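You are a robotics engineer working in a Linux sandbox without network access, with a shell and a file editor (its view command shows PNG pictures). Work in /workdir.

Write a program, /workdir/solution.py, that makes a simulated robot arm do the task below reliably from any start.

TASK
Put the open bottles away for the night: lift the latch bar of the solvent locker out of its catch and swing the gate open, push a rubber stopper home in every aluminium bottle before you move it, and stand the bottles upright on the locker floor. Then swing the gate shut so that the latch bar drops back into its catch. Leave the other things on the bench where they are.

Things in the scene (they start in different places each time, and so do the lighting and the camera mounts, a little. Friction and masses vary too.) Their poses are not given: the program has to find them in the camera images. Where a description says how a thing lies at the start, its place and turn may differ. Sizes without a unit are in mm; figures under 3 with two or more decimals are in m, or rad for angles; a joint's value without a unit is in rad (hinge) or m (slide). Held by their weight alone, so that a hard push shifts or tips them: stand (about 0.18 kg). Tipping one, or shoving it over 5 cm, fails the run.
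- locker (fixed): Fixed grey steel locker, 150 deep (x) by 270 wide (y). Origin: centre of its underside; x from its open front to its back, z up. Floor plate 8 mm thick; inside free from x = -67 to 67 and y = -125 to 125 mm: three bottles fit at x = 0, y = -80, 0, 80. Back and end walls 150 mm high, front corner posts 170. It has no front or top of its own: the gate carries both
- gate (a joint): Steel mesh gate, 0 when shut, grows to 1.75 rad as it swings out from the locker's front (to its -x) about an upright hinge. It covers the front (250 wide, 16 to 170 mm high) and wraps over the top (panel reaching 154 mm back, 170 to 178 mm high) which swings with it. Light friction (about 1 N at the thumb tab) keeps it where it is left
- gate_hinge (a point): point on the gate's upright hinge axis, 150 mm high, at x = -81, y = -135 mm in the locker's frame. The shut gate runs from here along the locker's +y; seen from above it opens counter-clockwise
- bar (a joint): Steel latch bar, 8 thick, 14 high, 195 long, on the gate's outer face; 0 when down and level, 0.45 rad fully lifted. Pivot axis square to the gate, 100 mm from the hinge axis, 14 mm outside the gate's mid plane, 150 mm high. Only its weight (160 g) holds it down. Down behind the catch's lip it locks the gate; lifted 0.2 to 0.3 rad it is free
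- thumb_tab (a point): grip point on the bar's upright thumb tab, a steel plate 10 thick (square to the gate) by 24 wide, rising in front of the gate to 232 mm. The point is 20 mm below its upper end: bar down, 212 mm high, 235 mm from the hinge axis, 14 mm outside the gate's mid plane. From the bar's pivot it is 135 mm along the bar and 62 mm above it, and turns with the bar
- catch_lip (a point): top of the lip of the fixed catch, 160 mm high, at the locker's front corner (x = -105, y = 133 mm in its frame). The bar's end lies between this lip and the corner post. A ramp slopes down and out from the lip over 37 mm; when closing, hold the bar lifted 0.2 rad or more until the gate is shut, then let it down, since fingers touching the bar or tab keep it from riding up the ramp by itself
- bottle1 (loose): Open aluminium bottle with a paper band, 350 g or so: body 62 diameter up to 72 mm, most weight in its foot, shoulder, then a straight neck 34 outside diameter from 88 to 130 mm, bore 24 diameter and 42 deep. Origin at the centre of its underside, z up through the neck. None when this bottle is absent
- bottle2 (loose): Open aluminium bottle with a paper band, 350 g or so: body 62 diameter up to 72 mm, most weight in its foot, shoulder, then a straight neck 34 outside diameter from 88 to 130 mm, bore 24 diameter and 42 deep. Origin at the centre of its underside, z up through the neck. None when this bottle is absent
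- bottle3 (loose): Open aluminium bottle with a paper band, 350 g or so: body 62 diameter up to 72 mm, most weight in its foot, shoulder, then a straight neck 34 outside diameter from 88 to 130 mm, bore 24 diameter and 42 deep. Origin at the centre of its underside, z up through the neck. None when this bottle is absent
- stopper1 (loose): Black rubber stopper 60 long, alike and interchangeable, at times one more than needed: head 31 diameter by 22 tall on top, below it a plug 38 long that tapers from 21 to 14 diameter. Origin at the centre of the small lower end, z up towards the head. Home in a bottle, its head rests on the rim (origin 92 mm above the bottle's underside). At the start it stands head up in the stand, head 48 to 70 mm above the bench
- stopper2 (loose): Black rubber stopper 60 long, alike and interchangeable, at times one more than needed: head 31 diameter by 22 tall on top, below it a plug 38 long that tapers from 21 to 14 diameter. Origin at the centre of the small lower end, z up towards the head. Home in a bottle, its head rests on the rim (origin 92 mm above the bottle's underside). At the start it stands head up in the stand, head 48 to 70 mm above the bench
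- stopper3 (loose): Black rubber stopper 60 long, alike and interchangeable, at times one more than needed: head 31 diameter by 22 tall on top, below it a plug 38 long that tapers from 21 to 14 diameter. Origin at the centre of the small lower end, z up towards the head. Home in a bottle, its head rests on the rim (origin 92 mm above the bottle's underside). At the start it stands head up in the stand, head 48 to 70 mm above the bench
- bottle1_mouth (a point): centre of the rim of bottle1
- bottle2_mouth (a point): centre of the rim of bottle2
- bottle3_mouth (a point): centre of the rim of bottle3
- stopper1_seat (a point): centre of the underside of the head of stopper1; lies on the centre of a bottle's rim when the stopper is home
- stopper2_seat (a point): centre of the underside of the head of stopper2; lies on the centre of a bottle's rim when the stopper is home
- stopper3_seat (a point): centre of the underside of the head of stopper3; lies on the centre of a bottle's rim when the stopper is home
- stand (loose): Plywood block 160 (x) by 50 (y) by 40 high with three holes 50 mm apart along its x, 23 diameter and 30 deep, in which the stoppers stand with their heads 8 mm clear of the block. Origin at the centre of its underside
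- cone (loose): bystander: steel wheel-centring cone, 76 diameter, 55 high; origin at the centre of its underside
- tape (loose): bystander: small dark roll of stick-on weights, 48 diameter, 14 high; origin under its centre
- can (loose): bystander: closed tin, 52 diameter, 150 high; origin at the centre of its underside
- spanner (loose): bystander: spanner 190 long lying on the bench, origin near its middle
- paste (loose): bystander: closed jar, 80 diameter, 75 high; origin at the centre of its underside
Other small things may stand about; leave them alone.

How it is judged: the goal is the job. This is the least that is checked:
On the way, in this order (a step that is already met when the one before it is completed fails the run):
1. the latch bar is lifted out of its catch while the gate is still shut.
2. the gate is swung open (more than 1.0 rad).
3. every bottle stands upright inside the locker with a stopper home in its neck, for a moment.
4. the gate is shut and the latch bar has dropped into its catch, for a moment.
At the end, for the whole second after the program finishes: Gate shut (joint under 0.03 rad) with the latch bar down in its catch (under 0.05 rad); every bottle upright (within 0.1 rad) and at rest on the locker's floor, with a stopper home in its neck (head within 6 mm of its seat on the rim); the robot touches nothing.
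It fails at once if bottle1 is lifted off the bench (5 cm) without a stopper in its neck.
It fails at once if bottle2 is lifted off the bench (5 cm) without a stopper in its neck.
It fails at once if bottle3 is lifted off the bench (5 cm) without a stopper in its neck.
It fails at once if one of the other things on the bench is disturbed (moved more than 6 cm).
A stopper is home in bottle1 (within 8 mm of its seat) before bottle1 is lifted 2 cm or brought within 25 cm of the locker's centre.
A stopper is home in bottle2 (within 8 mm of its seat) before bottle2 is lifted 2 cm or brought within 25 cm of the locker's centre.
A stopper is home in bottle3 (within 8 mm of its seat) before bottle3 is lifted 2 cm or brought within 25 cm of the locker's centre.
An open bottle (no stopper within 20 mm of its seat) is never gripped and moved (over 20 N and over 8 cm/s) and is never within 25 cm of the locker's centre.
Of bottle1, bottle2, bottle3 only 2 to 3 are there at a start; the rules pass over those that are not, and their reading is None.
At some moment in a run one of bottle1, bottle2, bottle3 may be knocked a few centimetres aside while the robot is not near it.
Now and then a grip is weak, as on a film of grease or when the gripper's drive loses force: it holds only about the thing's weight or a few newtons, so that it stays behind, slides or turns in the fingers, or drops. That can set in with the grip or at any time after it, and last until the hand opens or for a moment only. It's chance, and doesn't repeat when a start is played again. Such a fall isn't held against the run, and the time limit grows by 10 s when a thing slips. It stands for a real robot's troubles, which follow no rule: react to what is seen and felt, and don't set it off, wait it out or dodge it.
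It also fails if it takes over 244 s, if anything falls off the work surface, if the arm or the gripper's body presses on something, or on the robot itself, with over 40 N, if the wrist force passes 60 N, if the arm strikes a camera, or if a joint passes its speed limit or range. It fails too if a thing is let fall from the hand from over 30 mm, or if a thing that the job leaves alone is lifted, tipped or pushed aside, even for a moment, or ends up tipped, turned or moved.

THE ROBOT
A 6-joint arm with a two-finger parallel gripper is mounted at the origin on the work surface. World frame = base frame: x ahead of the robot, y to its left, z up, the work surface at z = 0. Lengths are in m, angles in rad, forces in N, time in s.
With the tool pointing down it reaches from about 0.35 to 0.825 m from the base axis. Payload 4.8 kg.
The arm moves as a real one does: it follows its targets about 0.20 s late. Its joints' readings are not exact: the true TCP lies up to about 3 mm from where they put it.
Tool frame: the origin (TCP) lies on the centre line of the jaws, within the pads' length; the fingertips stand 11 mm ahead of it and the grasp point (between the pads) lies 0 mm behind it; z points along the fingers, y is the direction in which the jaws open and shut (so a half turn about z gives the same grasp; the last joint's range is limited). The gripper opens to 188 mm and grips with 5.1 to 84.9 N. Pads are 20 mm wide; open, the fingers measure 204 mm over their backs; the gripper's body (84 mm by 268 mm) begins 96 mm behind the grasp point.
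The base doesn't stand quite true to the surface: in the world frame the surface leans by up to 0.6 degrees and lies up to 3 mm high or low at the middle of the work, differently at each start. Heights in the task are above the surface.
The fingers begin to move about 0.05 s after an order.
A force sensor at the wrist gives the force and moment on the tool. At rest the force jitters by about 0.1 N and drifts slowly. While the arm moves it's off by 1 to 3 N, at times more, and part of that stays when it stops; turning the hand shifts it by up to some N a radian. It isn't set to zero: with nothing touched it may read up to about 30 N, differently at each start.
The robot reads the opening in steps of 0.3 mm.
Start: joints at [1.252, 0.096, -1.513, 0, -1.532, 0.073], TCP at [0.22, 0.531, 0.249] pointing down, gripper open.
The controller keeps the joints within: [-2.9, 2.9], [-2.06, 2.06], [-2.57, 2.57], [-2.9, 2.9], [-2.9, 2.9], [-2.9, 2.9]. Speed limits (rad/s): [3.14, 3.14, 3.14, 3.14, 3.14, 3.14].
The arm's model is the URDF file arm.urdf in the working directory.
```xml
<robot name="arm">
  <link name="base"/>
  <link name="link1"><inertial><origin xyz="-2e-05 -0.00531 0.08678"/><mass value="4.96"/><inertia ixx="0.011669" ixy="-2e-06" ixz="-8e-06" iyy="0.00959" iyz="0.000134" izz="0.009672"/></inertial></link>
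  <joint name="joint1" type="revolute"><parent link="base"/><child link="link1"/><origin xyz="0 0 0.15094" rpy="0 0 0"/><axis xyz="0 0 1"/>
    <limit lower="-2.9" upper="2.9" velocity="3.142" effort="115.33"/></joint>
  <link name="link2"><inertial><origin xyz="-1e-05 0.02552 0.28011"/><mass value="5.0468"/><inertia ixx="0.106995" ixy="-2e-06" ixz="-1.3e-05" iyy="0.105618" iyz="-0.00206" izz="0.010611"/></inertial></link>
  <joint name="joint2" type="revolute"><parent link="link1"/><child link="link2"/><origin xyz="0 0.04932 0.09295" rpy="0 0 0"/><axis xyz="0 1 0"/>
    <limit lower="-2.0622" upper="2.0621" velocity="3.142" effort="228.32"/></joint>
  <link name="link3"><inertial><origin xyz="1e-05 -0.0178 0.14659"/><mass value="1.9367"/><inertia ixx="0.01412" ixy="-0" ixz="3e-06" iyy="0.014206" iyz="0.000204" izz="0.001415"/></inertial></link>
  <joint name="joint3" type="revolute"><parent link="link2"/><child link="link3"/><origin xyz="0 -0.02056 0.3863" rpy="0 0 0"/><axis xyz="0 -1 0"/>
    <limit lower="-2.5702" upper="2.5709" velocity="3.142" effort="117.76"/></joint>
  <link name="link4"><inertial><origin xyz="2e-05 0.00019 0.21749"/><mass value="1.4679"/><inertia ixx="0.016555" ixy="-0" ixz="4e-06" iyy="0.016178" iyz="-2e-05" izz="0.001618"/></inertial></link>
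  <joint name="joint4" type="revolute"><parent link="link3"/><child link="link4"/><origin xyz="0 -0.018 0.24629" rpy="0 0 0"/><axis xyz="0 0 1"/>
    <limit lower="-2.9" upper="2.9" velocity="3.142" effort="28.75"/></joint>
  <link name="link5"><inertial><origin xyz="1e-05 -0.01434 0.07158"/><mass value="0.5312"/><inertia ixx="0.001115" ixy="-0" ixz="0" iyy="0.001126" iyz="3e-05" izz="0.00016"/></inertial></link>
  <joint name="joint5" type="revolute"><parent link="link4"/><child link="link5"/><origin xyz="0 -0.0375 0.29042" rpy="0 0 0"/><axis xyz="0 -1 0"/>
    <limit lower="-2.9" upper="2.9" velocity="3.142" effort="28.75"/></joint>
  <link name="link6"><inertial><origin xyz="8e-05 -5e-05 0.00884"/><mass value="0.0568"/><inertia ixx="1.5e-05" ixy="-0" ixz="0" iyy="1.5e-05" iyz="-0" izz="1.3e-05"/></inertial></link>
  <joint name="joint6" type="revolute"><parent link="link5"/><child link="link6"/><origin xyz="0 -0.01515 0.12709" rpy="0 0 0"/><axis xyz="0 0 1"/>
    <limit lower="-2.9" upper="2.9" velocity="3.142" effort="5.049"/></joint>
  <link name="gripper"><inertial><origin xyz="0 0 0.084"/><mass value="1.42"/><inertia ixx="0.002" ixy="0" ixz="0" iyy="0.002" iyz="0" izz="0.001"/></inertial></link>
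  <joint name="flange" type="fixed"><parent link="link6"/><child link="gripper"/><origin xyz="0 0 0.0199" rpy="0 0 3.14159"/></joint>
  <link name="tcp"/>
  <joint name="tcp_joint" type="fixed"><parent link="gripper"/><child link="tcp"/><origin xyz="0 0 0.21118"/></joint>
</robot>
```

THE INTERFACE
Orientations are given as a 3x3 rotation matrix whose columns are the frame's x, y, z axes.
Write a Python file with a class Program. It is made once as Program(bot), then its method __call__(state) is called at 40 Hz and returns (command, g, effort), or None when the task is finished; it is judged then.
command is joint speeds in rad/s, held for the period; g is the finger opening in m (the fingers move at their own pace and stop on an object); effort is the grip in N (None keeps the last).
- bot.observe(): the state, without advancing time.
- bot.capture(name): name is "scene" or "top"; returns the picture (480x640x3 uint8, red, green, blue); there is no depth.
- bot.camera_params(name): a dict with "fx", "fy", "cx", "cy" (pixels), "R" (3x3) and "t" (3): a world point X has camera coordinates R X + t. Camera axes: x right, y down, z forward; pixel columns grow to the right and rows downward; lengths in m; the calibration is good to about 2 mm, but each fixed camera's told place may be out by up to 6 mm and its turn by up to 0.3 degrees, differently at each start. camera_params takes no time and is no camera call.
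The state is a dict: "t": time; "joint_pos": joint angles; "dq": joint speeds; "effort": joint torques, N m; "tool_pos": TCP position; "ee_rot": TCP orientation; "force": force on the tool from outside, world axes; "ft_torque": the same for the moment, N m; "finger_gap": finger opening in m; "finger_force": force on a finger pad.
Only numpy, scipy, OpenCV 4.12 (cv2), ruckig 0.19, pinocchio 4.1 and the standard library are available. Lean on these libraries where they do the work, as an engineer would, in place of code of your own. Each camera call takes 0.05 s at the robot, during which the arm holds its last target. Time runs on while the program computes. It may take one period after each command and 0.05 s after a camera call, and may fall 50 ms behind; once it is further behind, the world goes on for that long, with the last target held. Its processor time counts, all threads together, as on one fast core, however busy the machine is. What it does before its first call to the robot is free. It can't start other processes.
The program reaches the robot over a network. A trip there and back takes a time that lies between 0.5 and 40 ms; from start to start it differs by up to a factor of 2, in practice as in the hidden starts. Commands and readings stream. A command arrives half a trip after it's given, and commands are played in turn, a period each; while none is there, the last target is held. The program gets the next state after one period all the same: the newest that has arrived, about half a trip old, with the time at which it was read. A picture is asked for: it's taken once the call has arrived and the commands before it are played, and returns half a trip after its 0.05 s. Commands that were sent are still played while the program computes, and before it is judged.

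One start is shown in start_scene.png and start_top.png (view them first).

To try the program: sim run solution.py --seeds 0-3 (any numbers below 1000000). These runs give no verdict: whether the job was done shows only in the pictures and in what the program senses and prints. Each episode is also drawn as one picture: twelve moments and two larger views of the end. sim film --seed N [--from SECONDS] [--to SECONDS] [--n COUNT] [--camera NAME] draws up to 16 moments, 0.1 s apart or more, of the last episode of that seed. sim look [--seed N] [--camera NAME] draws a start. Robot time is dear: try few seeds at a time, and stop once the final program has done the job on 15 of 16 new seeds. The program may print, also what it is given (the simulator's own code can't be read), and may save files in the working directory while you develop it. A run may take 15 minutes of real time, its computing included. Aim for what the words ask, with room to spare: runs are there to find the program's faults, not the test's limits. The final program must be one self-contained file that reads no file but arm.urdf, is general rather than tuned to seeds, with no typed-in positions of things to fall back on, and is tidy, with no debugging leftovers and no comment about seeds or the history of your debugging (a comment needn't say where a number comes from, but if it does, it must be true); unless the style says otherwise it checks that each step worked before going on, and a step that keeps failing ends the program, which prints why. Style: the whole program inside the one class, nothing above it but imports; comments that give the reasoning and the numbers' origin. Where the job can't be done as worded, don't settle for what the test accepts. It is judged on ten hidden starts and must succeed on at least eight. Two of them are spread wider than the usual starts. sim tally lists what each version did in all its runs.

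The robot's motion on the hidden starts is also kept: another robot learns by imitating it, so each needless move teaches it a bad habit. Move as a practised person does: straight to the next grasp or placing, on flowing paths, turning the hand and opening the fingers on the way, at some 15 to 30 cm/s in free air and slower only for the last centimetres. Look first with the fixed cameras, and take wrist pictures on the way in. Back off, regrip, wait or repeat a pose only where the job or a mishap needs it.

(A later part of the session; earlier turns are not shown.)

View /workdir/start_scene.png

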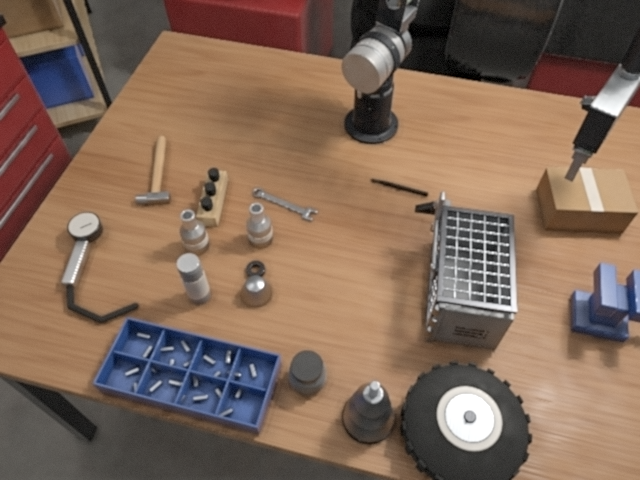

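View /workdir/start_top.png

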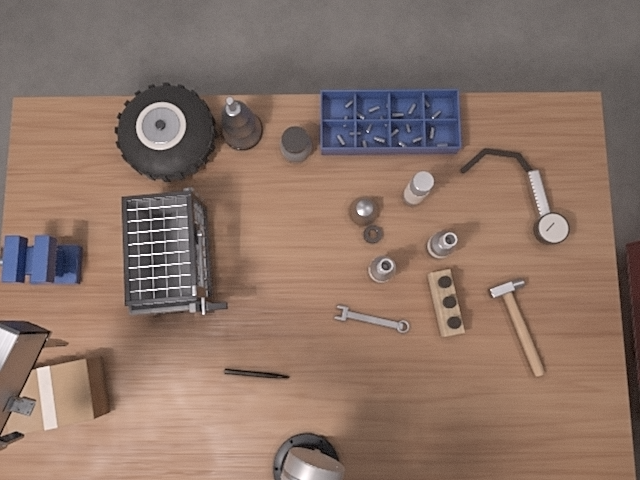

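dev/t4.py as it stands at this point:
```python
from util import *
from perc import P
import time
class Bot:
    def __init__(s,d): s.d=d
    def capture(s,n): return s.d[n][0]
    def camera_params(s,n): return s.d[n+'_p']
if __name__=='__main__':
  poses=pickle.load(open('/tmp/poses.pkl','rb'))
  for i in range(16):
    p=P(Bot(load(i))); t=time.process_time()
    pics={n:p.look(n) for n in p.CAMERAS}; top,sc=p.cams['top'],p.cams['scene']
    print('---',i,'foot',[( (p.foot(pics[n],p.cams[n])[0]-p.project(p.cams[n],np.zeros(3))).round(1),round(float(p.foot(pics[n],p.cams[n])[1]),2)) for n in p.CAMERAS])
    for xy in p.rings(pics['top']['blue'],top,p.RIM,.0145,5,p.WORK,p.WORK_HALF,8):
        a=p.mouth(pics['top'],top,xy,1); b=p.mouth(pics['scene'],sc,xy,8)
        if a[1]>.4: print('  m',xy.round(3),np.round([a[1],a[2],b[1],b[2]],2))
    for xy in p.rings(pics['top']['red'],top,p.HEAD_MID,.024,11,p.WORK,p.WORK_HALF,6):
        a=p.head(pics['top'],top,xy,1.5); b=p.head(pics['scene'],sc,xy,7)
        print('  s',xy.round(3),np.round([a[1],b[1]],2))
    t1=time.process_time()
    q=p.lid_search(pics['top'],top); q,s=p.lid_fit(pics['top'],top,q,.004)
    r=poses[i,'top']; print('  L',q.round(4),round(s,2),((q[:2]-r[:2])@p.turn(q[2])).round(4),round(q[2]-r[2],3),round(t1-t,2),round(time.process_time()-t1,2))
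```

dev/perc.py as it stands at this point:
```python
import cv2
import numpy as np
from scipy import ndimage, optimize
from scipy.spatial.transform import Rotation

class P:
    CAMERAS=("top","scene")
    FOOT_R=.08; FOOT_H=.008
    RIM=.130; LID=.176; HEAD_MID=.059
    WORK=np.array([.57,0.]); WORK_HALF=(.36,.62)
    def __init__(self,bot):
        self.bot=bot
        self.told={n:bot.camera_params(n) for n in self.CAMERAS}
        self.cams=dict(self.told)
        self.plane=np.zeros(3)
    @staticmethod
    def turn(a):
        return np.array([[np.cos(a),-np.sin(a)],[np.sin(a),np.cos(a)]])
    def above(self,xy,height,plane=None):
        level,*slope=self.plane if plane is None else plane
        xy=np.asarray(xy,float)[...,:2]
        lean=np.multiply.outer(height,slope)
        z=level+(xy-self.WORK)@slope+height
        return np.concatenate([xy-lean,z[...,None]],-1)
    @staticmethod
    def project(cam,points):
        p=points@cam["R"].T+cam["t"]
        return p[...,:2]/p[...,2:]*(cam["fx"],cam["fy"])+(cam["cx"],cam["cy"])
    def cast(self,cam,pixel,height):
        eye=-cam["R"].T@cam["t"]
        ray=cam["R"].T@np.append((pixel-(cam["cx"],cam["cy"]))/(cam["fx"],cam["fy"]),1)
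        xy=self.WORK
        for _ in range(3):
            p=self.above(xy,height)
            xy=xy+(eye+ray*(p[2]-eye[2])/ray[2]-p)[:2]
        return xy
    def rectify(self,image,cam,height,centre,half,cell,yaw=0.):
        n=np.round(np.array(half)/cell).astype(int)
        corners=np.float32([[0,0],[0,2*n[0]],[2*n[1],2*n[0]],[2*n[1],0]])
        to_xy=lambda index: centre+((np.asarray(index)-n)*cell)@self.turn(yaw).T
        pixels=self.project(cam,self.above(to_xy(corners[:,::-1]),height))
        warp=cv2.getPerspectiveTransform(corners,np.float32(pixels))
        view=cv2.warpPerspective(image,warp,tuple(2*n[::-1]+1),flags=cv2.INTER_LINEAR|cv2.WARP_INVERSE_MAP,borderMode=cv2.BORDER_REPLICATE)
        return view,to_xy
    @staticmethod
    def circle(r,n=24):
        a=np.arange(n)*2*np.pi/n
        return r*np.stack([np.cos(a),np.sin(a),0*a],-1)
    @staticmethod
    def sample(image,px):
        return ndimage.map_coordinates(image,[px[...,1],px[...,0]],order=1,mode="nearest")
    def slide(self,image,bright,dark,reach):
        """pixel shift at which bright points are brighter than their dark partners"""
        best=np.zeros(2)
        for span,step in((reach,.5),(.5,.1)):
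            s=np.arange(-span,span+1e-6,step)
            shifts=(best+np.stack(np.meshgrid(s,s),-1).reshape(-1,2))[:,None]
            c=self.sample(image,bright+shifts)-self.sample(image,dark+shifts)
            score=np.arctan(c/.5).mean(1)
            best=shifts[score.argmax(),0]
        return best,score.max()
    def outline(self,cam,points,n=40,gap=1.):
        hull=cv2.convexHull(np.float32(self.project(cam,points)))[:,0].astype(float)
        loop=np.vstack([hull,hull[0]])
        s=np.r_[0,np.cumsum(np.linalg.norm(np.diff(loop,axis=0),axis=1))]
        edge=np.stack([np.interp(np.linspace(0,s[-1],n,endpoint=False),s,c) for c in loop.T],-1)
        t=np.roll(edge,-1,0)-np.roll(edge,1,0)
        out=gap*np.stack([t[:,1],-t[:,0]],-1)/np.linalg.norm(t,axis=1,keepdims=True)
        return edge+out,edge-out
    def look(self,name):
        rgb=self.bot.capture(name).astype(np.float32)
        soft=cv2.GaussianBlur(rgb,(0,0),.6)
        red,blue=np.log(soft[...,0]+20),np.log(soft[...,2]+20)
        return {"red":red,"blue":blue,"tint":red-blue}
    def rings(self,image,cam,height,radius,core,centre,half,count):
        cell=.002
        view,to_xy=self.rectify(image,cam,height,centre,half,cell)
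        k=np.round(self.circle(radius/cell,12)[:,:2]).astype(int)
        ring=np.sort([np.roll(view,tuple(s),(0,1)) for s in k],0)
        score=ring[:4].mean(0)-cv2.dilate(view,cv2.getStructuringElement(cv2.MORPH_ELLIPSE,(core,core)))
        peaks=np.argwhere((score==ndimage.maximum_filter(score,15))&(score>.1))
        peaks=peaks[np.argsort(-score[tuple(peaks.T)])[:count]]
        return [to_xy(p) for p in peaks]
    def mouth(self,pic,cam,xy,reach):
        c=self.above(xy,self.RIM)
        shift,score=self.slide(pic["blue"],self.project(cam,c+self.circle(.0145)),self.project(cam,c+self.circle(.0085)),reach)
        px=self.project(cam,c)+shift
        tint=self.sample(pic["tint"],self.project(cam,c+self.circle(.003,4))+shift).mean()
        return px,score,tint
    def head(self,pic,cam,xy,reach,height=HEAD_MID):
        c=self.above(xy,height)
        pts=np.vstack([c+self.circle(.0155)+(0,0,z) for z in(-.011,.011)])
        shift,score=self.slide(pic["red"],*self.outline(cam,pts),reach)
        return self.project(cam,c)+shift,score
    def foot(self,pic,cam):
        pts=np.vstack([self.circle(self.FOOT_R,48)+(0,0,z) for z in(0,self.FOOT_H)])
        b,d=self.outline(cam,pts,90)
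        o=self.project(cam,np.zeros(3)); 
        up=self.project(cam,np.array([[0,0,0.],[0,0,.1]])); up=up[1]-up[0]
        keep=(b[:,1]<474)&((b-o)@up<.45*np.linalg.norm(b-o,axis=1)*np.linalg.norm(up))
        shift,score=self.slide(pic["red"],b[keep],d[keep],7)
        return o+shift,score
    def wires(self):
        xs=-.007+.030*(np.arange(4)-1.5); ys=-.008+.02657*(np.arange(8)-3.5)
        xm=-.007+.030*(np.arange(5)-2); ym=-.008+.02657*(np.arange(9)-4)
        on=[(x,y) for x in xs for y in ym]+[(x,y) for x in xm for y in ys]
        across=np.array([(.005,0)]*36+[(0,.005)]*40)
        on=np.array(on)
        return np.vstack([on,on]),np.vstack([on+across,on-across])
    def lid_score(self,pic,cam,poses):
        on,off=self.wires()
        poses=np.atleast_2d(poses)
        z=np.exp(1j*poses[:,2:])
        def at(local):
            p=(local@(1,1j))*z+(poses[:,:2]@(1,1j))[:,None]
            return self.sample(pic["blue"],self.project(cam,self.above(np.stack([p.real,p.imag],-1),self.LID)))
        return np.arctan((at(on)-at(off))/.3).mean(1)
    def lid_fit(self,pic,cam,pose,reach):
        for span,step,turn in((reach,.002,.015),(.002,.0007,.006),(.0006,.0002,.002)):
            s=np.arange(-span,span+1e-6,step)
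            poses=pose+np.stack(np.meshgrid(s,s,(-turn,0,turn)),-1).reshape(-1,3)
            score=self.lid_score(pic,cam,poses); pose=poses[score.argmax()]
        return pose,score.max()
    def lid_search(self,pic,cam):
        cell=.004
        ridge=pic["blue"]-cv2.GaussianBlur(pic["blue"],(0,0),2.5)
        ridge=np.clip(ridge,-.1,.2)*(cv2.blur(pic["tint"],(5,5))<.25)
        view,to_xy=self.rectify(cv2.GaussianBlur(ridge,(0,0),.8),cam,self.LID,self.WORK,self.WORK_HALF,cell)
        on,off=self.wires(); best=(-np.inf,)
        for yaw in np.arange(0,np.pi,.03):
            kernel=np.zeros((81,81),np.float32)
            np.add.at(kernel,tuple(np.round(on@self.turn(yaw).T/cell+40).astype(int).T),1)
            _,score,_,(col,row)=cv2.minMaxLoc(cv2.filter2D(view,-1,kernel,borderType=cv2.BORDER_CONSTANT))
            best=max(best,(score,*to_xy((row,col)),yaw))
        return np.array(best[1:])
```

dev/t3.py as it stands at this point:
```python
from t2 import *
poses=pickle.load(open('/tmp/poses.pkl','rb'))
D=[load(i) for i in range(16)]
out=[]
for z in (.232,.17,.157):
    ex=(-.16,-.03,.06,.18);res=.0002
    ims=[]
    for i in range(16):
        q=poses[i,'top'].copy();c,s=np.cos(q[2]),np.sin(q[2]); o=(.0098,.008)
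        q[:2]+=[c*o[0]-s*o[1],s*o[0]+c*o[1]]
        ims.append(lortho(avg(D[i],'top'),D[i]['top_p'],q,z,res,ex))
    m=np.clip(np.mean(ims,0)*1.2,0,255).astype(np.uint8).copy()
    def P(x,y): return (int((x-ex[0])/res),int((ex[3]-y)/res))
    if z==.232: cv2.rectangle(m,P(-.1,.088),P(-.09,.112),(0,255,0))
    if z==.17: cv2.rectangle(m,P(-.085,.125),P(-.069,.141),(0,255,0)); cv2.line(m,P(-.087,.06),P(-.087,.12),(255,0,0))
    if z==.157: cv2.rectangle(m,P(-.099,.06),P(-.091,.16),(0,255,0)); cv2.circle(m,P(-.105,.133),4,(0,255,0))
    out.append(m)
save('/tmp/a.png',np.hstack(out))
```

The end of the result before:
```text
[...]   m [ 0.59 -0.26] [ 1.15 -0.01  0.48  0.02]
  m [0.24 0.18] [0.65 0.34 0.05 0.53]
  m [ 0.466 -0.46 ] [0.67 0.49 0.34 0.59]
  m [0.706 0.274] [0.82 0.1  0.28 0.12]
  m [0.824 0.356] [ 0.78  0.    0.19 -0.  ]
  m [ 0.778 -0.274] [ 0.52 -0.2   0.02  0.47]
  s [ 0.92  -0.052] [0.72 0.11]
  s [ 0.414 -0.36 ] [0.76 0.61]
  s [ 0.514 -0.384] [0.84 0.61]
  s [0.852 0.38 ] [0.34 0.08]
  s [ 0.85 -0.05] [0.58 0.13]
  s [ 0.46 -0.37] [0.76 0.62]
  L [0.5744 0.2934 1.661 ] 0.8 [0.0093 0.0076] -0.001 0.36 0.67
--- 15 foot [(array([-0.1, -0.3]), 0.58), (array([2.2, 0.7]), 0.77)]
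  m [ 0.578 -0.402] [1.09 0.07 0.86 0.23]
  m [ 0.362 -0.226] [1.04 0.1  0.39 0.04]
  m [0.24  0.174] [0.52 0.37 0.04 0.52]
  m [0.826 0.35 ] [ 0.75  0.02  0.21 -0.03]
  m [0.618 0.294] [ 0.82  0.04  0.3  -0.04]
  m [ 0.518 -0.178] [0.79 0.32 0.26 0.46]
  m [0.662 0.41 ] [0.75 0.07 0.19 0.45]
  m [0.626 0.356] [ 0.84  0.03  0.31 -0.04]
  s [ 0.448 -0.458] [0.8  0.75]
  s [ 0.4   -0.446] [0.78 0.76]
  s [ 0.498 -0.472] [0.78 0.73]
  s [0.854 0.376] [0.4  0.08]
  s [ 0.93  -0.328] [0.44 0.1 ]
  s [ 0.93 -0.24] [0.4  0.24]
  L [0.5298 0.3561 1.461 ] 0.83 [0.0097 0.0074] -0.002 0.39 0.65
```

```bash
cd /workdir/dev; python3 - <<'E'
s=open('perc.py').read()
s=s[:s.index('    def lid_search')]
s=s.replace('''        return ndimage.map_coordinates(image,[px[...,1],px[...,0]],order=1,mode="nearest")''','''        return cv2.remap(image,np.float32(px).reshape(-1,*px.shape[-2:]),None,cv2.INTER_LINEAR,borderMode=cv2.BORDER_REPLICATE).reshape(px.shape[:-1])''')
s+='''
    def lid_search(self,pic,cam):
        cell=.003
        grey=np.float32(np.abs(pic["tint"])<.2)
        ridge=np.clip(pic["blue"]-cv2.GaussianBlur(pic["blue"],(0,0),2),-.15,.15)*cv2.erode(grey,np.ones((3,3)))
        view,to_xy=self.rectify(cv2.blur(np.abs(ridge),(5,5)),cam,self.LID,self.WORK,self.WORK_HALF,.01)
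        rough=to_xy(np.unravel_index(cv2.GaussianBlur(view,(0,0),6,borderType=cv2.BORDER_CONSTANT).argmax(),view.shape))
        x,y=np.meshgrid(np.arange(-34,35)*cell+.007,np.arange(-54,55)*cell+.008,indexing="ij")
        lid=(np.abs(x)<.08)&(np.abs(y)<.125)
        mesh=(np.abs(x)<.068)&(np.abs(y)<.113)
        wires=np.float32(mesh*-(-np.cos(2*np.pi*y/.02657)*-1+np.cos(2*np.pi*x/.03)))
        rim=(np.abs(x)<.095)&(np.abs(y)<.145)&~lid
        shape=np.float32(lid*1.-rim*1.)
        best=(-np.inf,)
        for yaw in np.arange(0,np.pi,.04):
            v,to_xy=self.rectify(ridge,cam,self.LID,rough,(.18,.24),cell,yaw)
            g,_=self.rectify(grey,cam,self.LID,rough,(.18,.24),cell,yaw)
            sc=cv2.matchTemplate(v,wires,cv2.TM_CCORR)*5+cv2.matchTemplate(g,shape,cv2.TM_CCORR)
            _,score,_,(col,row)=cv2.minMaxLoc(sc)
            best=max(best,(score,*to_xy((row+34,col+54)),yaw))
        return np.array(best[1:])
'''
open('perc.py','w').write('import cv2;cv2.setNumThreads(1)\n'+s)
E
cat > t5.py <<'E'
from t4 import *
poses=pickle.load(open('/tmp/poses.pkl','rb'))
for i in range(16):
    p=P(Bot(load(i)))
    pics={n:p.look(n) for n in p.CAMERAS}; top,sc=p.cams['top'],p.cams['scene']
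    t1=time.process_time()
    q=p.lid_search(pics['top'],top); t2=time.process_time(); q,s=p.lid_fit(pics['top'],top,q,.004)
    r=poses[i,'top']; print('  L',q.round(4),round(s,2),((q[:2]-r[:2])@p.turn(q[2])).round(4),round(q[2]-r[2],3),round(t2-t1,2),round(time.process_time()-t2,2))
    al=[]
    for dx,dy in((.03,0),(-.03,0),(0,.02657),(0,-.02657)):
        al.append(p.lid_score(pics['top'],top,q+np.append(p.turn(q[2])@(dx,dy),0))[0].round(2))
    print('      ',al)
E
python3 t5.py
```

```text
  L [0.5204 0.3363 1.449 ] 1.02 [0.0096 0.008 ] -0.001 0.41 0.02
       [np.float32(0.85), np.float32(0.82), np.float32(0.93), np.float32(0.9)]
  L [0.4397 0.4002 1.674 ] 0.85 [0.0096 0.0348] -0.004 0.42 0.02
       [np.float32(0.66), np.float32(0.68), np.float32(0.71), np.float32(0.93)]
  L [0.5249 0.2599 1.473 ] 1.03 [0.0097 0.0344] 0.002 0.42 0.02
       [np.float32(0.89), np.float32(0.8), np.float32(0.88), np.float32(1.12)]
  L [0.4431 0.387  1.593 ] 1.14 [0.0096 0.0078] 0.002 0.38 0.02
       [np.float32(0.94), np.float32(0.92), np.float32(0.98), np.float32(1.03)]
  L [0.519  0.3122 1.467 ] 0.52 [0.0098 0.0076] -0.001 0.3 0.01
       [np.float32(0.38), np.float32(0.45), np.float32(0.47), np.float32(0.48)]
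  L [0.524  0.3574 1.516 ] 1.11 [0.0098 0.0079] 0.001 0.28 0.01
       [np.float32(0.93), np.float32(0.91), np.float32(1.03), np.float32(0.96)]
  L [0.5222 0.265  1.543 ] 0.68 [0.0095 0.0342] -0.003 0.37 0.02
       [np.float32(0.49), np.float32(0.52), np.float32(0.6), np.float32(0.77)]
  L [0.4559 0.4218 1.507 ] 0.95 [0.0095 0.0078] -0.002 0.45 0.02
       [np.float32(0.78), np.float32(0.74), np.float32(0.81), np.float32(0.87)]
  L [0.504 0.262 1.636] 0.7 [0.0093 0.0341] -0.003 0.45 0.02
       [np.float32(0.61), np.float32(0.57), np.float32(0.62), np.float32(0.78)]
  L [0.5019 0.3464 1.634 ] 1.01 [0.0097 0.0341] -0.001 0.45 0.02
       [np.float32(0.81), np.float32(0.81), np.float32(0.87), np.float32(1.09)]
  L [0.5214 0.2658 1.484 ] 0.8 [0.0095 0.0349] -0.002 0.45 0.02
       [np.float32(0.66), np.float32(0.65), np.float32(0.71), np.float32(0.88)]
  L [0.4458 0.3971 1.459 ] 0.8 [0.0094 0.0077] 0.001 0.45 0.02
       [np.float32(0.63), np.float32(0.65), np.float32(0.7), np.float32(0.72)]
  L [0.445  0.4439 1.493 ] 0.74 [0.0095 0.0075] -0.001 0.35 0.02
       [np.float32(0.6), np.float32(0.61), np.float32(0.59), np.float32(0.68)]
  L [0.5276 0.3553 1.512 ] 1.1 [0.0098 0.0078] 0.0 0.36 0.02
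       [np.float32(0.95), np.float32(0.91), np.float32(1.01), np.float32(1.01)]
  L [0.548 0.291 1.665] 0.83 [0.0094 0.0341] 0.003 0.34 0.01
       [np.float32(0.7), np.float32(0.67), np.float32(0.7), np.float32(0.8)]
  L [0.5297 0.3561 1.461 ] 0.83 [0.0097 0.0075] -0.002 0.37 0.02
       [np.float32(0.68), np.float32(0.68), np.float32(0.7), np.float32(0.76)]
```

```bash
cd /workdir/dev; python3 - <<'E'
s=open('perc.py').read()
s=s[:s.index('    def lid_score')]
s+='''
    def lid_best(self,pic,cam,pose,dx,dy,dyaw):
        on,off=self.wires()
        edge=np.array([(.073,y) for y in np.linspace(-.12,.1,12)]+[(x,-.133) for x in np.linspace(-.06,.06,6)])
        out=np.array([(.006,0)]*12+[(0,-.006)]*6)
        grid=np.stack(np.meshgrid(dx,dy,dyaw),-1).reshape(-1,3)
        turn=np.exp(1j*(pose[2]+grid[:,2:]))
        origin=pose[:2]@(1,1j)+np.exp(1j*pose[2])*(grid[:,:2]@(1,1j))[:,None]
        corners=pose[:2]+.1*np.array([[1,1],[1,-1],[-1,-1],[-1,1]])
        H=cv2.getPerspectiveTransform(np.float32(corners),np.float32(self.project(cam,self.above(corners,self.LID))))
        def at(image,local):
            p=np.complex64(origin+turn*(local@(1,1j)))
            return self.sample(image,cv2.perspectiveTransform(p.view(np.float32).reshape(*p.shape,2),H))
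        score=np.arctan((at(pic["blue"],on)-at(pic["blue"],off))/.3).mean(1)
        t=np.abs(pic["tint"])
        score+=.3*np.clip((at(t,edge+out)-at(t,edge-out))/.3,0,1).mean(1)
        k=score.argmax(); self.sc=score
        return np.array([origin[k,0].real,origin[k,0].imag,pose[2]+grid[k,2]]),score[k]
    def lid_fit(self,pic,cam,pose,reach):
        for span,step,turn in((reach,.002,.015),(.002,.0007,.006),(.0006,.0002,.002)):
            s=np.arange(-span,span+1e-6,step)
            pose,score=self.lid_best(pic,cam,pose,s,s,(-turn,0,turn))
        return pose,score
    def lid_search(self,pic,cam):
        grey=np.float32(np.abs(pic["tint"])<.2)
        ridge=np.minimum(np.abs(pic["blue"]-cv2.GaussianBlur(pic["blue"],(0,0),2)),.15)*cv2.erode(grey,np.ones((3,3)))
        view,to_xy=self.rectify(cv2.blur(ridge,(5,5)),cam,self.LID,self.WORK,self.WORK_HALF,.01)
        rough=to_xy(np.unravel_index(cv2.GaussianBlur(view,(0,0),6,borderType=cv2.BORDER_CONSTANT).argmax(),view.shape))
        phase=np.arange(-.015,.015,.004)
        pose,_=self.lid_best(pic,cam,np.append(rough,0),phase,phase,np.arange(0,np.pi,.03))
        pose,_=self.lid_fit(pic,cam,pose,.004)
        pose,_=self.lid_best(pic,cam,pose,.03*np.arange(-2,3),.02657*np.arange(-2,3),0)
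        self.margin=np.diff(np.sort(self.sc))[-1]; self.rough=rough
        return self.lid_fit(pic,cam,pose,.002)
    def corrected(self,name,e):
        c=self.told[name]; dR=Rotation.from_rotvec(e[3:]).as_matrix()
        eye=-c["R"].T@c["t"]+e[:3]; R=dR@c["R"]
        return {**c,"R":R,"t":-R@eye}
    def adjust(self,marks,feet,ontable=False):
        H=np.array([m[1] for m in marks]); 
        sig=np.r_[[.003]*3,[.0026]*3,[.003]*3,[.0026]*3,.0017,.005,.005]
        def res(v):
            pts=self.above(v[15:].reshape(-1,2),H,v[12:15]); r=[v[:15]/sig]
            for k,n in enumerate(self.CAMERAS):
                cam=self.corrected(n,v[6*k:6*k+6])
                r.append((self.project(cam,pts)-[m[2][n] for m in marks]).ravel()/.25)
                o=np.zeros(3)
                if ontable: o[2]=self.above(o,0.,v[12:15])[2]
                r.append((self.project(cam,o)-feet[n])/.4)
            return np.concatenate(r)
        v=np.r_[np.zeros(15),np.ravel([m[0] for m in marks])]
        sol=optimize.least_squares(res,v,x_scale=.003,loss="soft_l1",f_scale=2,max_nfev=10)
        self.cams={n:self.corrected(n,sol.x[6*k:6*k+6]) for k,n in enumerate(self.CAMERAS)}
        self.plane=sol.x[12:15]
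        return sol
'''
open('perc.py','w').write(s)
E
cat > t6.py <<'E'
from t4 import *
np.set_printoptions(linewidth=200,suppress=True)
poses=pickle.load(open('/tmp/poses.pkl','rb'))
ALL=[]
for i in range(16):
    p=P(Bot(load(i)));t0=time.process_time()
    pics={n:p.look(n) for n in p.CAMERAS}; top,sc=p.cams['top'],p.cams['scene']
    q,s=p.lid_search(pics['top'],top); t1=time.process_time()
    r=poses[i,'top']; print(i,'L',q.round(4),round(s,2),((q[:2]-r[:2])@p.turn(q[2])).round(4),round(q[2]-r[2],3),'margin',round(p.margin,2),(p.rough-q[:2]).round(3),round(t1-t0,2))
    marks=[]
    for xy in p.rings(pics['top']['blue'],top,p.RIM,.0145,5,p.WORK,p.WORK_HALF,30):
        if np.linalg.norm(xy-q[:2])<.24: continue
        a=p.mouth(pics['top'],top,xy,1)
        if a[1]<.65 or abs(a[2])>.2: continue
        b=p.mouth(pics['scene'],sc,xy,8)
        if b[1]>.25 and abs(b[2])<.25: marks.append((xy,p.RIM,dict(top=a[0],scene=b[0])))
    nb=len(marks)
    for xy in p.rings(pics['top']['red'],top,p.HEAD_MID,.024,11,p.WORK,p.WORK_HALF,6):
        a=p.head(pics['top'],top,xy,1.5); b=p.head(pics['scene'],sc,xy,7)
        if a[1]>.55 and b[1]>.4: marks.append((xy,p.HEAD_MID,dict(top=a[0],scene=b[0])))
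    feet={n:p.foot(pics[n],p.told[n])[0] for n in p.CAMERAS}
    p.adjust(marks,feet)
    lid={n:p.lid_fit(pics[n],p.cams[n],q,.01) for n in p.CAMERAS}
    print('   ',nb,len(marks)-nb,'lid scene-top',(lid['scene'][0]-lid['top'][0]).round(4),round(lid['scene'][1],2))
    for y in(-.07,.07):
        xy={n:lid[n][0][:2]+p.turn(lid[n][0][2])@(0,y) for n in p.CAMERAS}
        marks.append((xy['top'],p.LID,{n:p.project(p.cams[n],p.above(xy[n],p.LID)) for n in p.CAMERAS}))
    c2=p.adjust(marks,feet,True).cost
    sol=p.adjust(marks,feet); ALL.append((marks,feet,p.told,nb))
    print('    cost',round(sol.cost,1),round(c2,1),(sol.x[:15]*1000).round(1),round(time.process_time()-t1,2))
    B=(sol.x[15:15+2*nb].reshape(-1,2)-q[:2])@p.turn(q[2]); h=B-(-.081,-.135)
    print('    bottles',(B*1000).round().tolist(),np.linalg.norm(h,axis=1).round(3),np.arctan2(-h[:,0],h[:,1]).round(2))
C=np.linalg.inv(sol.jac.T@sol.jac);print(np.sqrt(np.diag(C))*1000)
pickle.dump(ALL,open('/tmp/all.pkl','wb'))
E
python3 t6.py
```

```text
0 L [0.5204 0.3364 1.449 ] 1.32 [0.0096 0.0079] -0.001 margin 0.2 [ 0.01  -0.016] 0.59
    3 3 lid scene-top [-0.011  -0.0032  0.005 ] 1.11
    cost 65.4 68.8 [-2.5 -2.4 -0.3 -1.5  1.6  2.  -1.2  1.8 -2.7  1.6  2.7 -4.3 -0.2 -9.8  4.5] 0.46
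    bottles [[-512.0, -97.0], [-316.0, 21.0], [53.0, -320.0]] [0.432 0.282 0.228] [ 1.48  0.99 -2.51]
1 L [0.4663 0.4031 1.675 ] 1.24 [0.0097 0.008 ] -0.003 margin 0.2 [ 0.004 -0.023] 0.52
    2 3 lid scene-top [ 0.0039 -0.0012  0.002 ] 1.12
    cost 26.9 26.6 [ 0.6 -0.8 -1.1 -0.5 -0.6  0.4 -5.8  0.6 -1.5 -3.4 -3.  -0.3  1.2 -1.2 -0.8] 0.43
    bottles [[-659.0, 9.0], [-661.0, 198.0]] [0.596 0.669] [1.33 1.05]
2 L [0.5513 0.2574 1.47  ] 1.37 [0.0098 0.008 ] -0.001 margin 0.15 [-0.001 -0.007] 0.45
    4 3 lid scene-top [-0.0108 -0.0046  0.005 ] 0.9
    cost 83.8 75.1 [-1.6 -1.9 -1.2  0.5  1.5  1.4  1.1  0.8  0.3  0.6  3.7 -3.3  0.2 -3.2  2.9] 0.52
    bottles [[-416.0, 7.0], [-462.0, -143.0], [122.0, -276.0], [-396.0, 99.0]] [0.364 0.381 0.247 0.392] [ 1.17  1.59 -2.18  0.93]
3 L [0.4432 0.3868 1.592 ] 1.37 [0.0094 0.0077] 0.001 margin 0.18 [ 0.007 -0.017] 0.36
    4 3 lid scene-top [-0.0071 -0.0005  0.006 ] 0.83
    cost 52.0 50.0 [-0.3  0.6 -1.4 -0.9  1.8 -5.2 -0.9  2.5  2.6 -1.1  1.5 -2.1 -1.5 -3.9  5.3] 0.41
    bottles [[-571.0, -75.0], [-708.0, -185.0], [-228.0, -428.0], [-621.0, 45.0]] [0.493 0.629 0.327 0.569] [1.45 1.65 2.68 1.25]
4 L [0.5189 0.3121 1.468 ] 0.82 [0.0098 0.0078] 0.0 margin 0.15 [ 0.021 -0.032] 0.29
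    3 3 lid scene-top [-0.0006 -0.0001 -0.002 ] 1.08
    cost 5.1 4.8 [ 1.  -0.1  3.3 -1.3 -1.1  2.5  0.  -1.5 -4.4  5.2  0.1 -0.9 -0.5 -2.4  0.8] 0.52
    bottles [[-647.0, 55.0], [-464.0, -186.0], [-333.0, 42.0]] [0.597 0.386 0.308] [1.25 1.7  0.96]
5 L [0.524  0.3572 1.515 ] 1.38 [0.0096 0.008 ] -0.0 margin 0.19 [-0.004 -0.017] 0.38
    2 3 lid scene-top [-0.0042  0.0009  0.004 ] 1.14
    cost 5.8 6.8 [-0.2 -0.1  4.8  0.3  0.   2.4 -2.2  1.4 -1.8  0.8 -2.  -3.7 -1.5 -0.   8.2] 0.43
    bottles [[-612.0, -73.0], [-553.0, -165.0]] [0.534 0.473] [1.45 1.63]
6 L [0.5487 0.2643 1.543 ] 1.01 [0.0096 0.0078] -0.003 margin 0.14 [ 0.011 -0.014] 0.32
    3 3 lid scene-top [-0.     -0.0003 -0.002 ] 1.16
    cost 2.4 2.2 [ 0.3  0.4  0.4 -0.   1.1 -0.7 -0.6  2.3 -0.3  1.2 -0.9 -1.5 -0.8 -0.6  3.6] 0.81
    bottles [[-513.0, 47.0], [-341.0, -89.0], [-361.0, 14.0]] [0.469 0.265 0.317] [1.17 1.4  1.08]
7 L [0.456  0.4221 1.507 ] 1.2 [0.0098 0.0077] -0.002 margin 0.2 [ 0.024 -0.022] 0.42
    4 3 lid scene-top [-0.0105 -0.0018  0.004 ] 0.65
    cost 49.9 59.3 [-2.4 -0.9  0.6 -1.3  1.6 -3.7 -0.3  1.6 -1.8  0.5  4.2 -0.4 -1.1 -9.   5.5] 0.7
    bottles [[-467.0, -121.0], [-568.0, -146.0], [-803.0, -164.0], [-46.0, -386.0]] [0.386 0.487 0.723 0.253] [ 1.54  1.59  1.61 -3.  ]
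8 L [0.5305 0.2638 1.635 ] 1.07 [0.0094 0.0076] -0.004 margin 0.17 [ 0.02  -0.014] 0.45
    3 3 lid scene-top [ 0.0011 -0.0001  0.    ] 1.05
    cost 3.3 3.3 [ 0.5  0.7  0.7 -0.1  1.4 -1.2 -3.   1.9  2.  -2.2 -1.8 -0.3 -1.1 -0.5 -0.4] 0.55
    bottles [[-554.0, 161.0], [-310.0, -34.0], [-412.0, 26.0]] [0.558 0.25  0.369] [1.01 1.16 1.12]
9 L [0.5281 0.3479 1.631 ] 1.39 [0.0095 0.0079] -0.004 margin 0.19 [ 0.002 -0.018] 0.45
    3 3 lid scene-top [-0.0008 -0.      0.004 ] 1.21
    cost 4.7 5.6 [-1.9 -2.3  0.5  2.5 -0.9  1.  -0.1 -0.7  0.3  1.1  2.5 -1.1 -1.2 -0.4  1.8] 0.48
    bottles [[-610.0, 8.0], [-383.0, 18.0], [-472.0, 44.0]] [0.548 0.339 0.43 ] [1.31 1.1  1.14]
10 L [0.5485 0.2634 1.481 ] 1.11 [0.0094 0.0077] -0.005 margin 0.14 [ 0.001 -0.013] 0.35
    3 3 lid scene-top [-0.0013  0.001   0.002 ] 1.18
    cost 4.6 5.0 [ 0.9 -1.5  2.6 -1.3 -1.1  1.  -1.4 -1.9 -0.6 -0.5  3.4 -0.7 -1.5 -1.   4.8] 0.45
    bottles [[-439.0, -130.0], [-610.0, -115.0], [-399.0, 101.0]] [0.358 0.529 0.396] [1.56 1.53 0.93]
11 L [0.4459 0.3972 1.457 ] 1.1 [0.0094 0.0076] -0.001 margin 0.19 [ 0.004 -0.027] 0.34
    2 3 lid scene-top [0.0015 0.0002 0.    ] 1.1
    cost 15.7 9.2 [ 1.2 -0.  -0.2 -1.5 -0.1 -1.1 -1.9  2.4 -0.2 -0.7 -3.6 -0.8 -0.6 -0.1  0.3] 0.45
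    bottles [[-649.0, -138.0], [-459.0, -120.0]] [0.568 0.378] [1.58 1.53]
12 L [0.445 0.444 1.494] 1.03 [0.0096 0.0075] -0.0 margin 0.17 [ 0.005 -0.044] 0.34
    3 3 lid scene-top [ 0.002  -0.0004 -0.004 ] 0.75
    cost 15.5 15.3 [ 0.1 -0.7 -0.8  0.8 -0.6  1.3 -3.6  1.9  0.4 -2.6 -2.1  3.7  0.6 -0.2 -1.5] 0.41
    bottles [[-716.0, 38.0], [-602.0, -159.0], [-431.0, -135.0]] [0.658 0.522 0.35 ] [1.3  1.62 1.57]
13 L [0.5275 0.3553 1.511 ] 1.35 [0.0099 0.0079] -0.001 margin 0.2 [-0.008 -0.015] 0.4
    4 3 lid scene-top [-0.01   -0.0056  0.007 ] 1.02
    cost 82.7 94.8 [-2.1 -3.6 -2.1  1.3  0.6  4.   0.3  3.7  1.   1.6  1.8  1.9  0.7 -6.9 -1.2] 0.4
    bottles [[-691.0, -17.0], [-550.0, -161.0], [-450.0, 69.0], [17.0, -319.0]] [0.622 0.47  0.422 0.208] [ 1.38  1.63  1.06 -2.65]
14 L [0.5481 0.291  1.666 ] 1.05 [0.0095 0.034 ] 0.004 margin 0.06 [ 0.062 -0.011] 0.42
    3 3 lid scene-top [ 0.0027  0.0005 -0.002 ] 0.59
    cost 5.6 6.1 [-0.6 -3.2 -2.2  0.4 -0.7 -0.4  0.7 -0.3  1.  -1.5  3.3 -0.2 -0.2  4.5  0.4] 0.41
    bottles [[-465.0, 81.0], [-467.0, -15.0], [-557.0, 12.0]] [0.441 0.404 0.498] [1.06 1.27 1.27]
15 L [0.5298 0.3561 1.461 ] 1.09 [0.0098 0.0074] -0.002 margin 0.15 [ 0.04  -0.026] 0.32
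    2 3 lid scene-top [-0.0007 -0.0039  0.002 ] 0.84
    cost 111.7 112.9 [-0.9 -1.6 -2.6 -0.   0.1 -2.3  0.4  0.9  1.4 -1.7  4.4 -0.3 -1.1  5.4  8. ] 0.42
    bottles [[-761.0, -132.0], [-597.0, 104.0]] [0.68  0.569] [1.57 1.14]
[2.31035748 2.2541651  2.11816903 1.72007455 1.8101142  2.11682793 2.51054964 2.55734531 2.36704092 1.62075178 1.72685035 2.16185367 1.47665953 4.55619131 3.26045597 1.57825134 2.05631386 1.22661317
 1.12654886 1.45465662 1.55855289 1.41750185 1.5115032  1.48348042 1.62817536 1.68137079 1.44183965 1.56659413 1.31694273]
```

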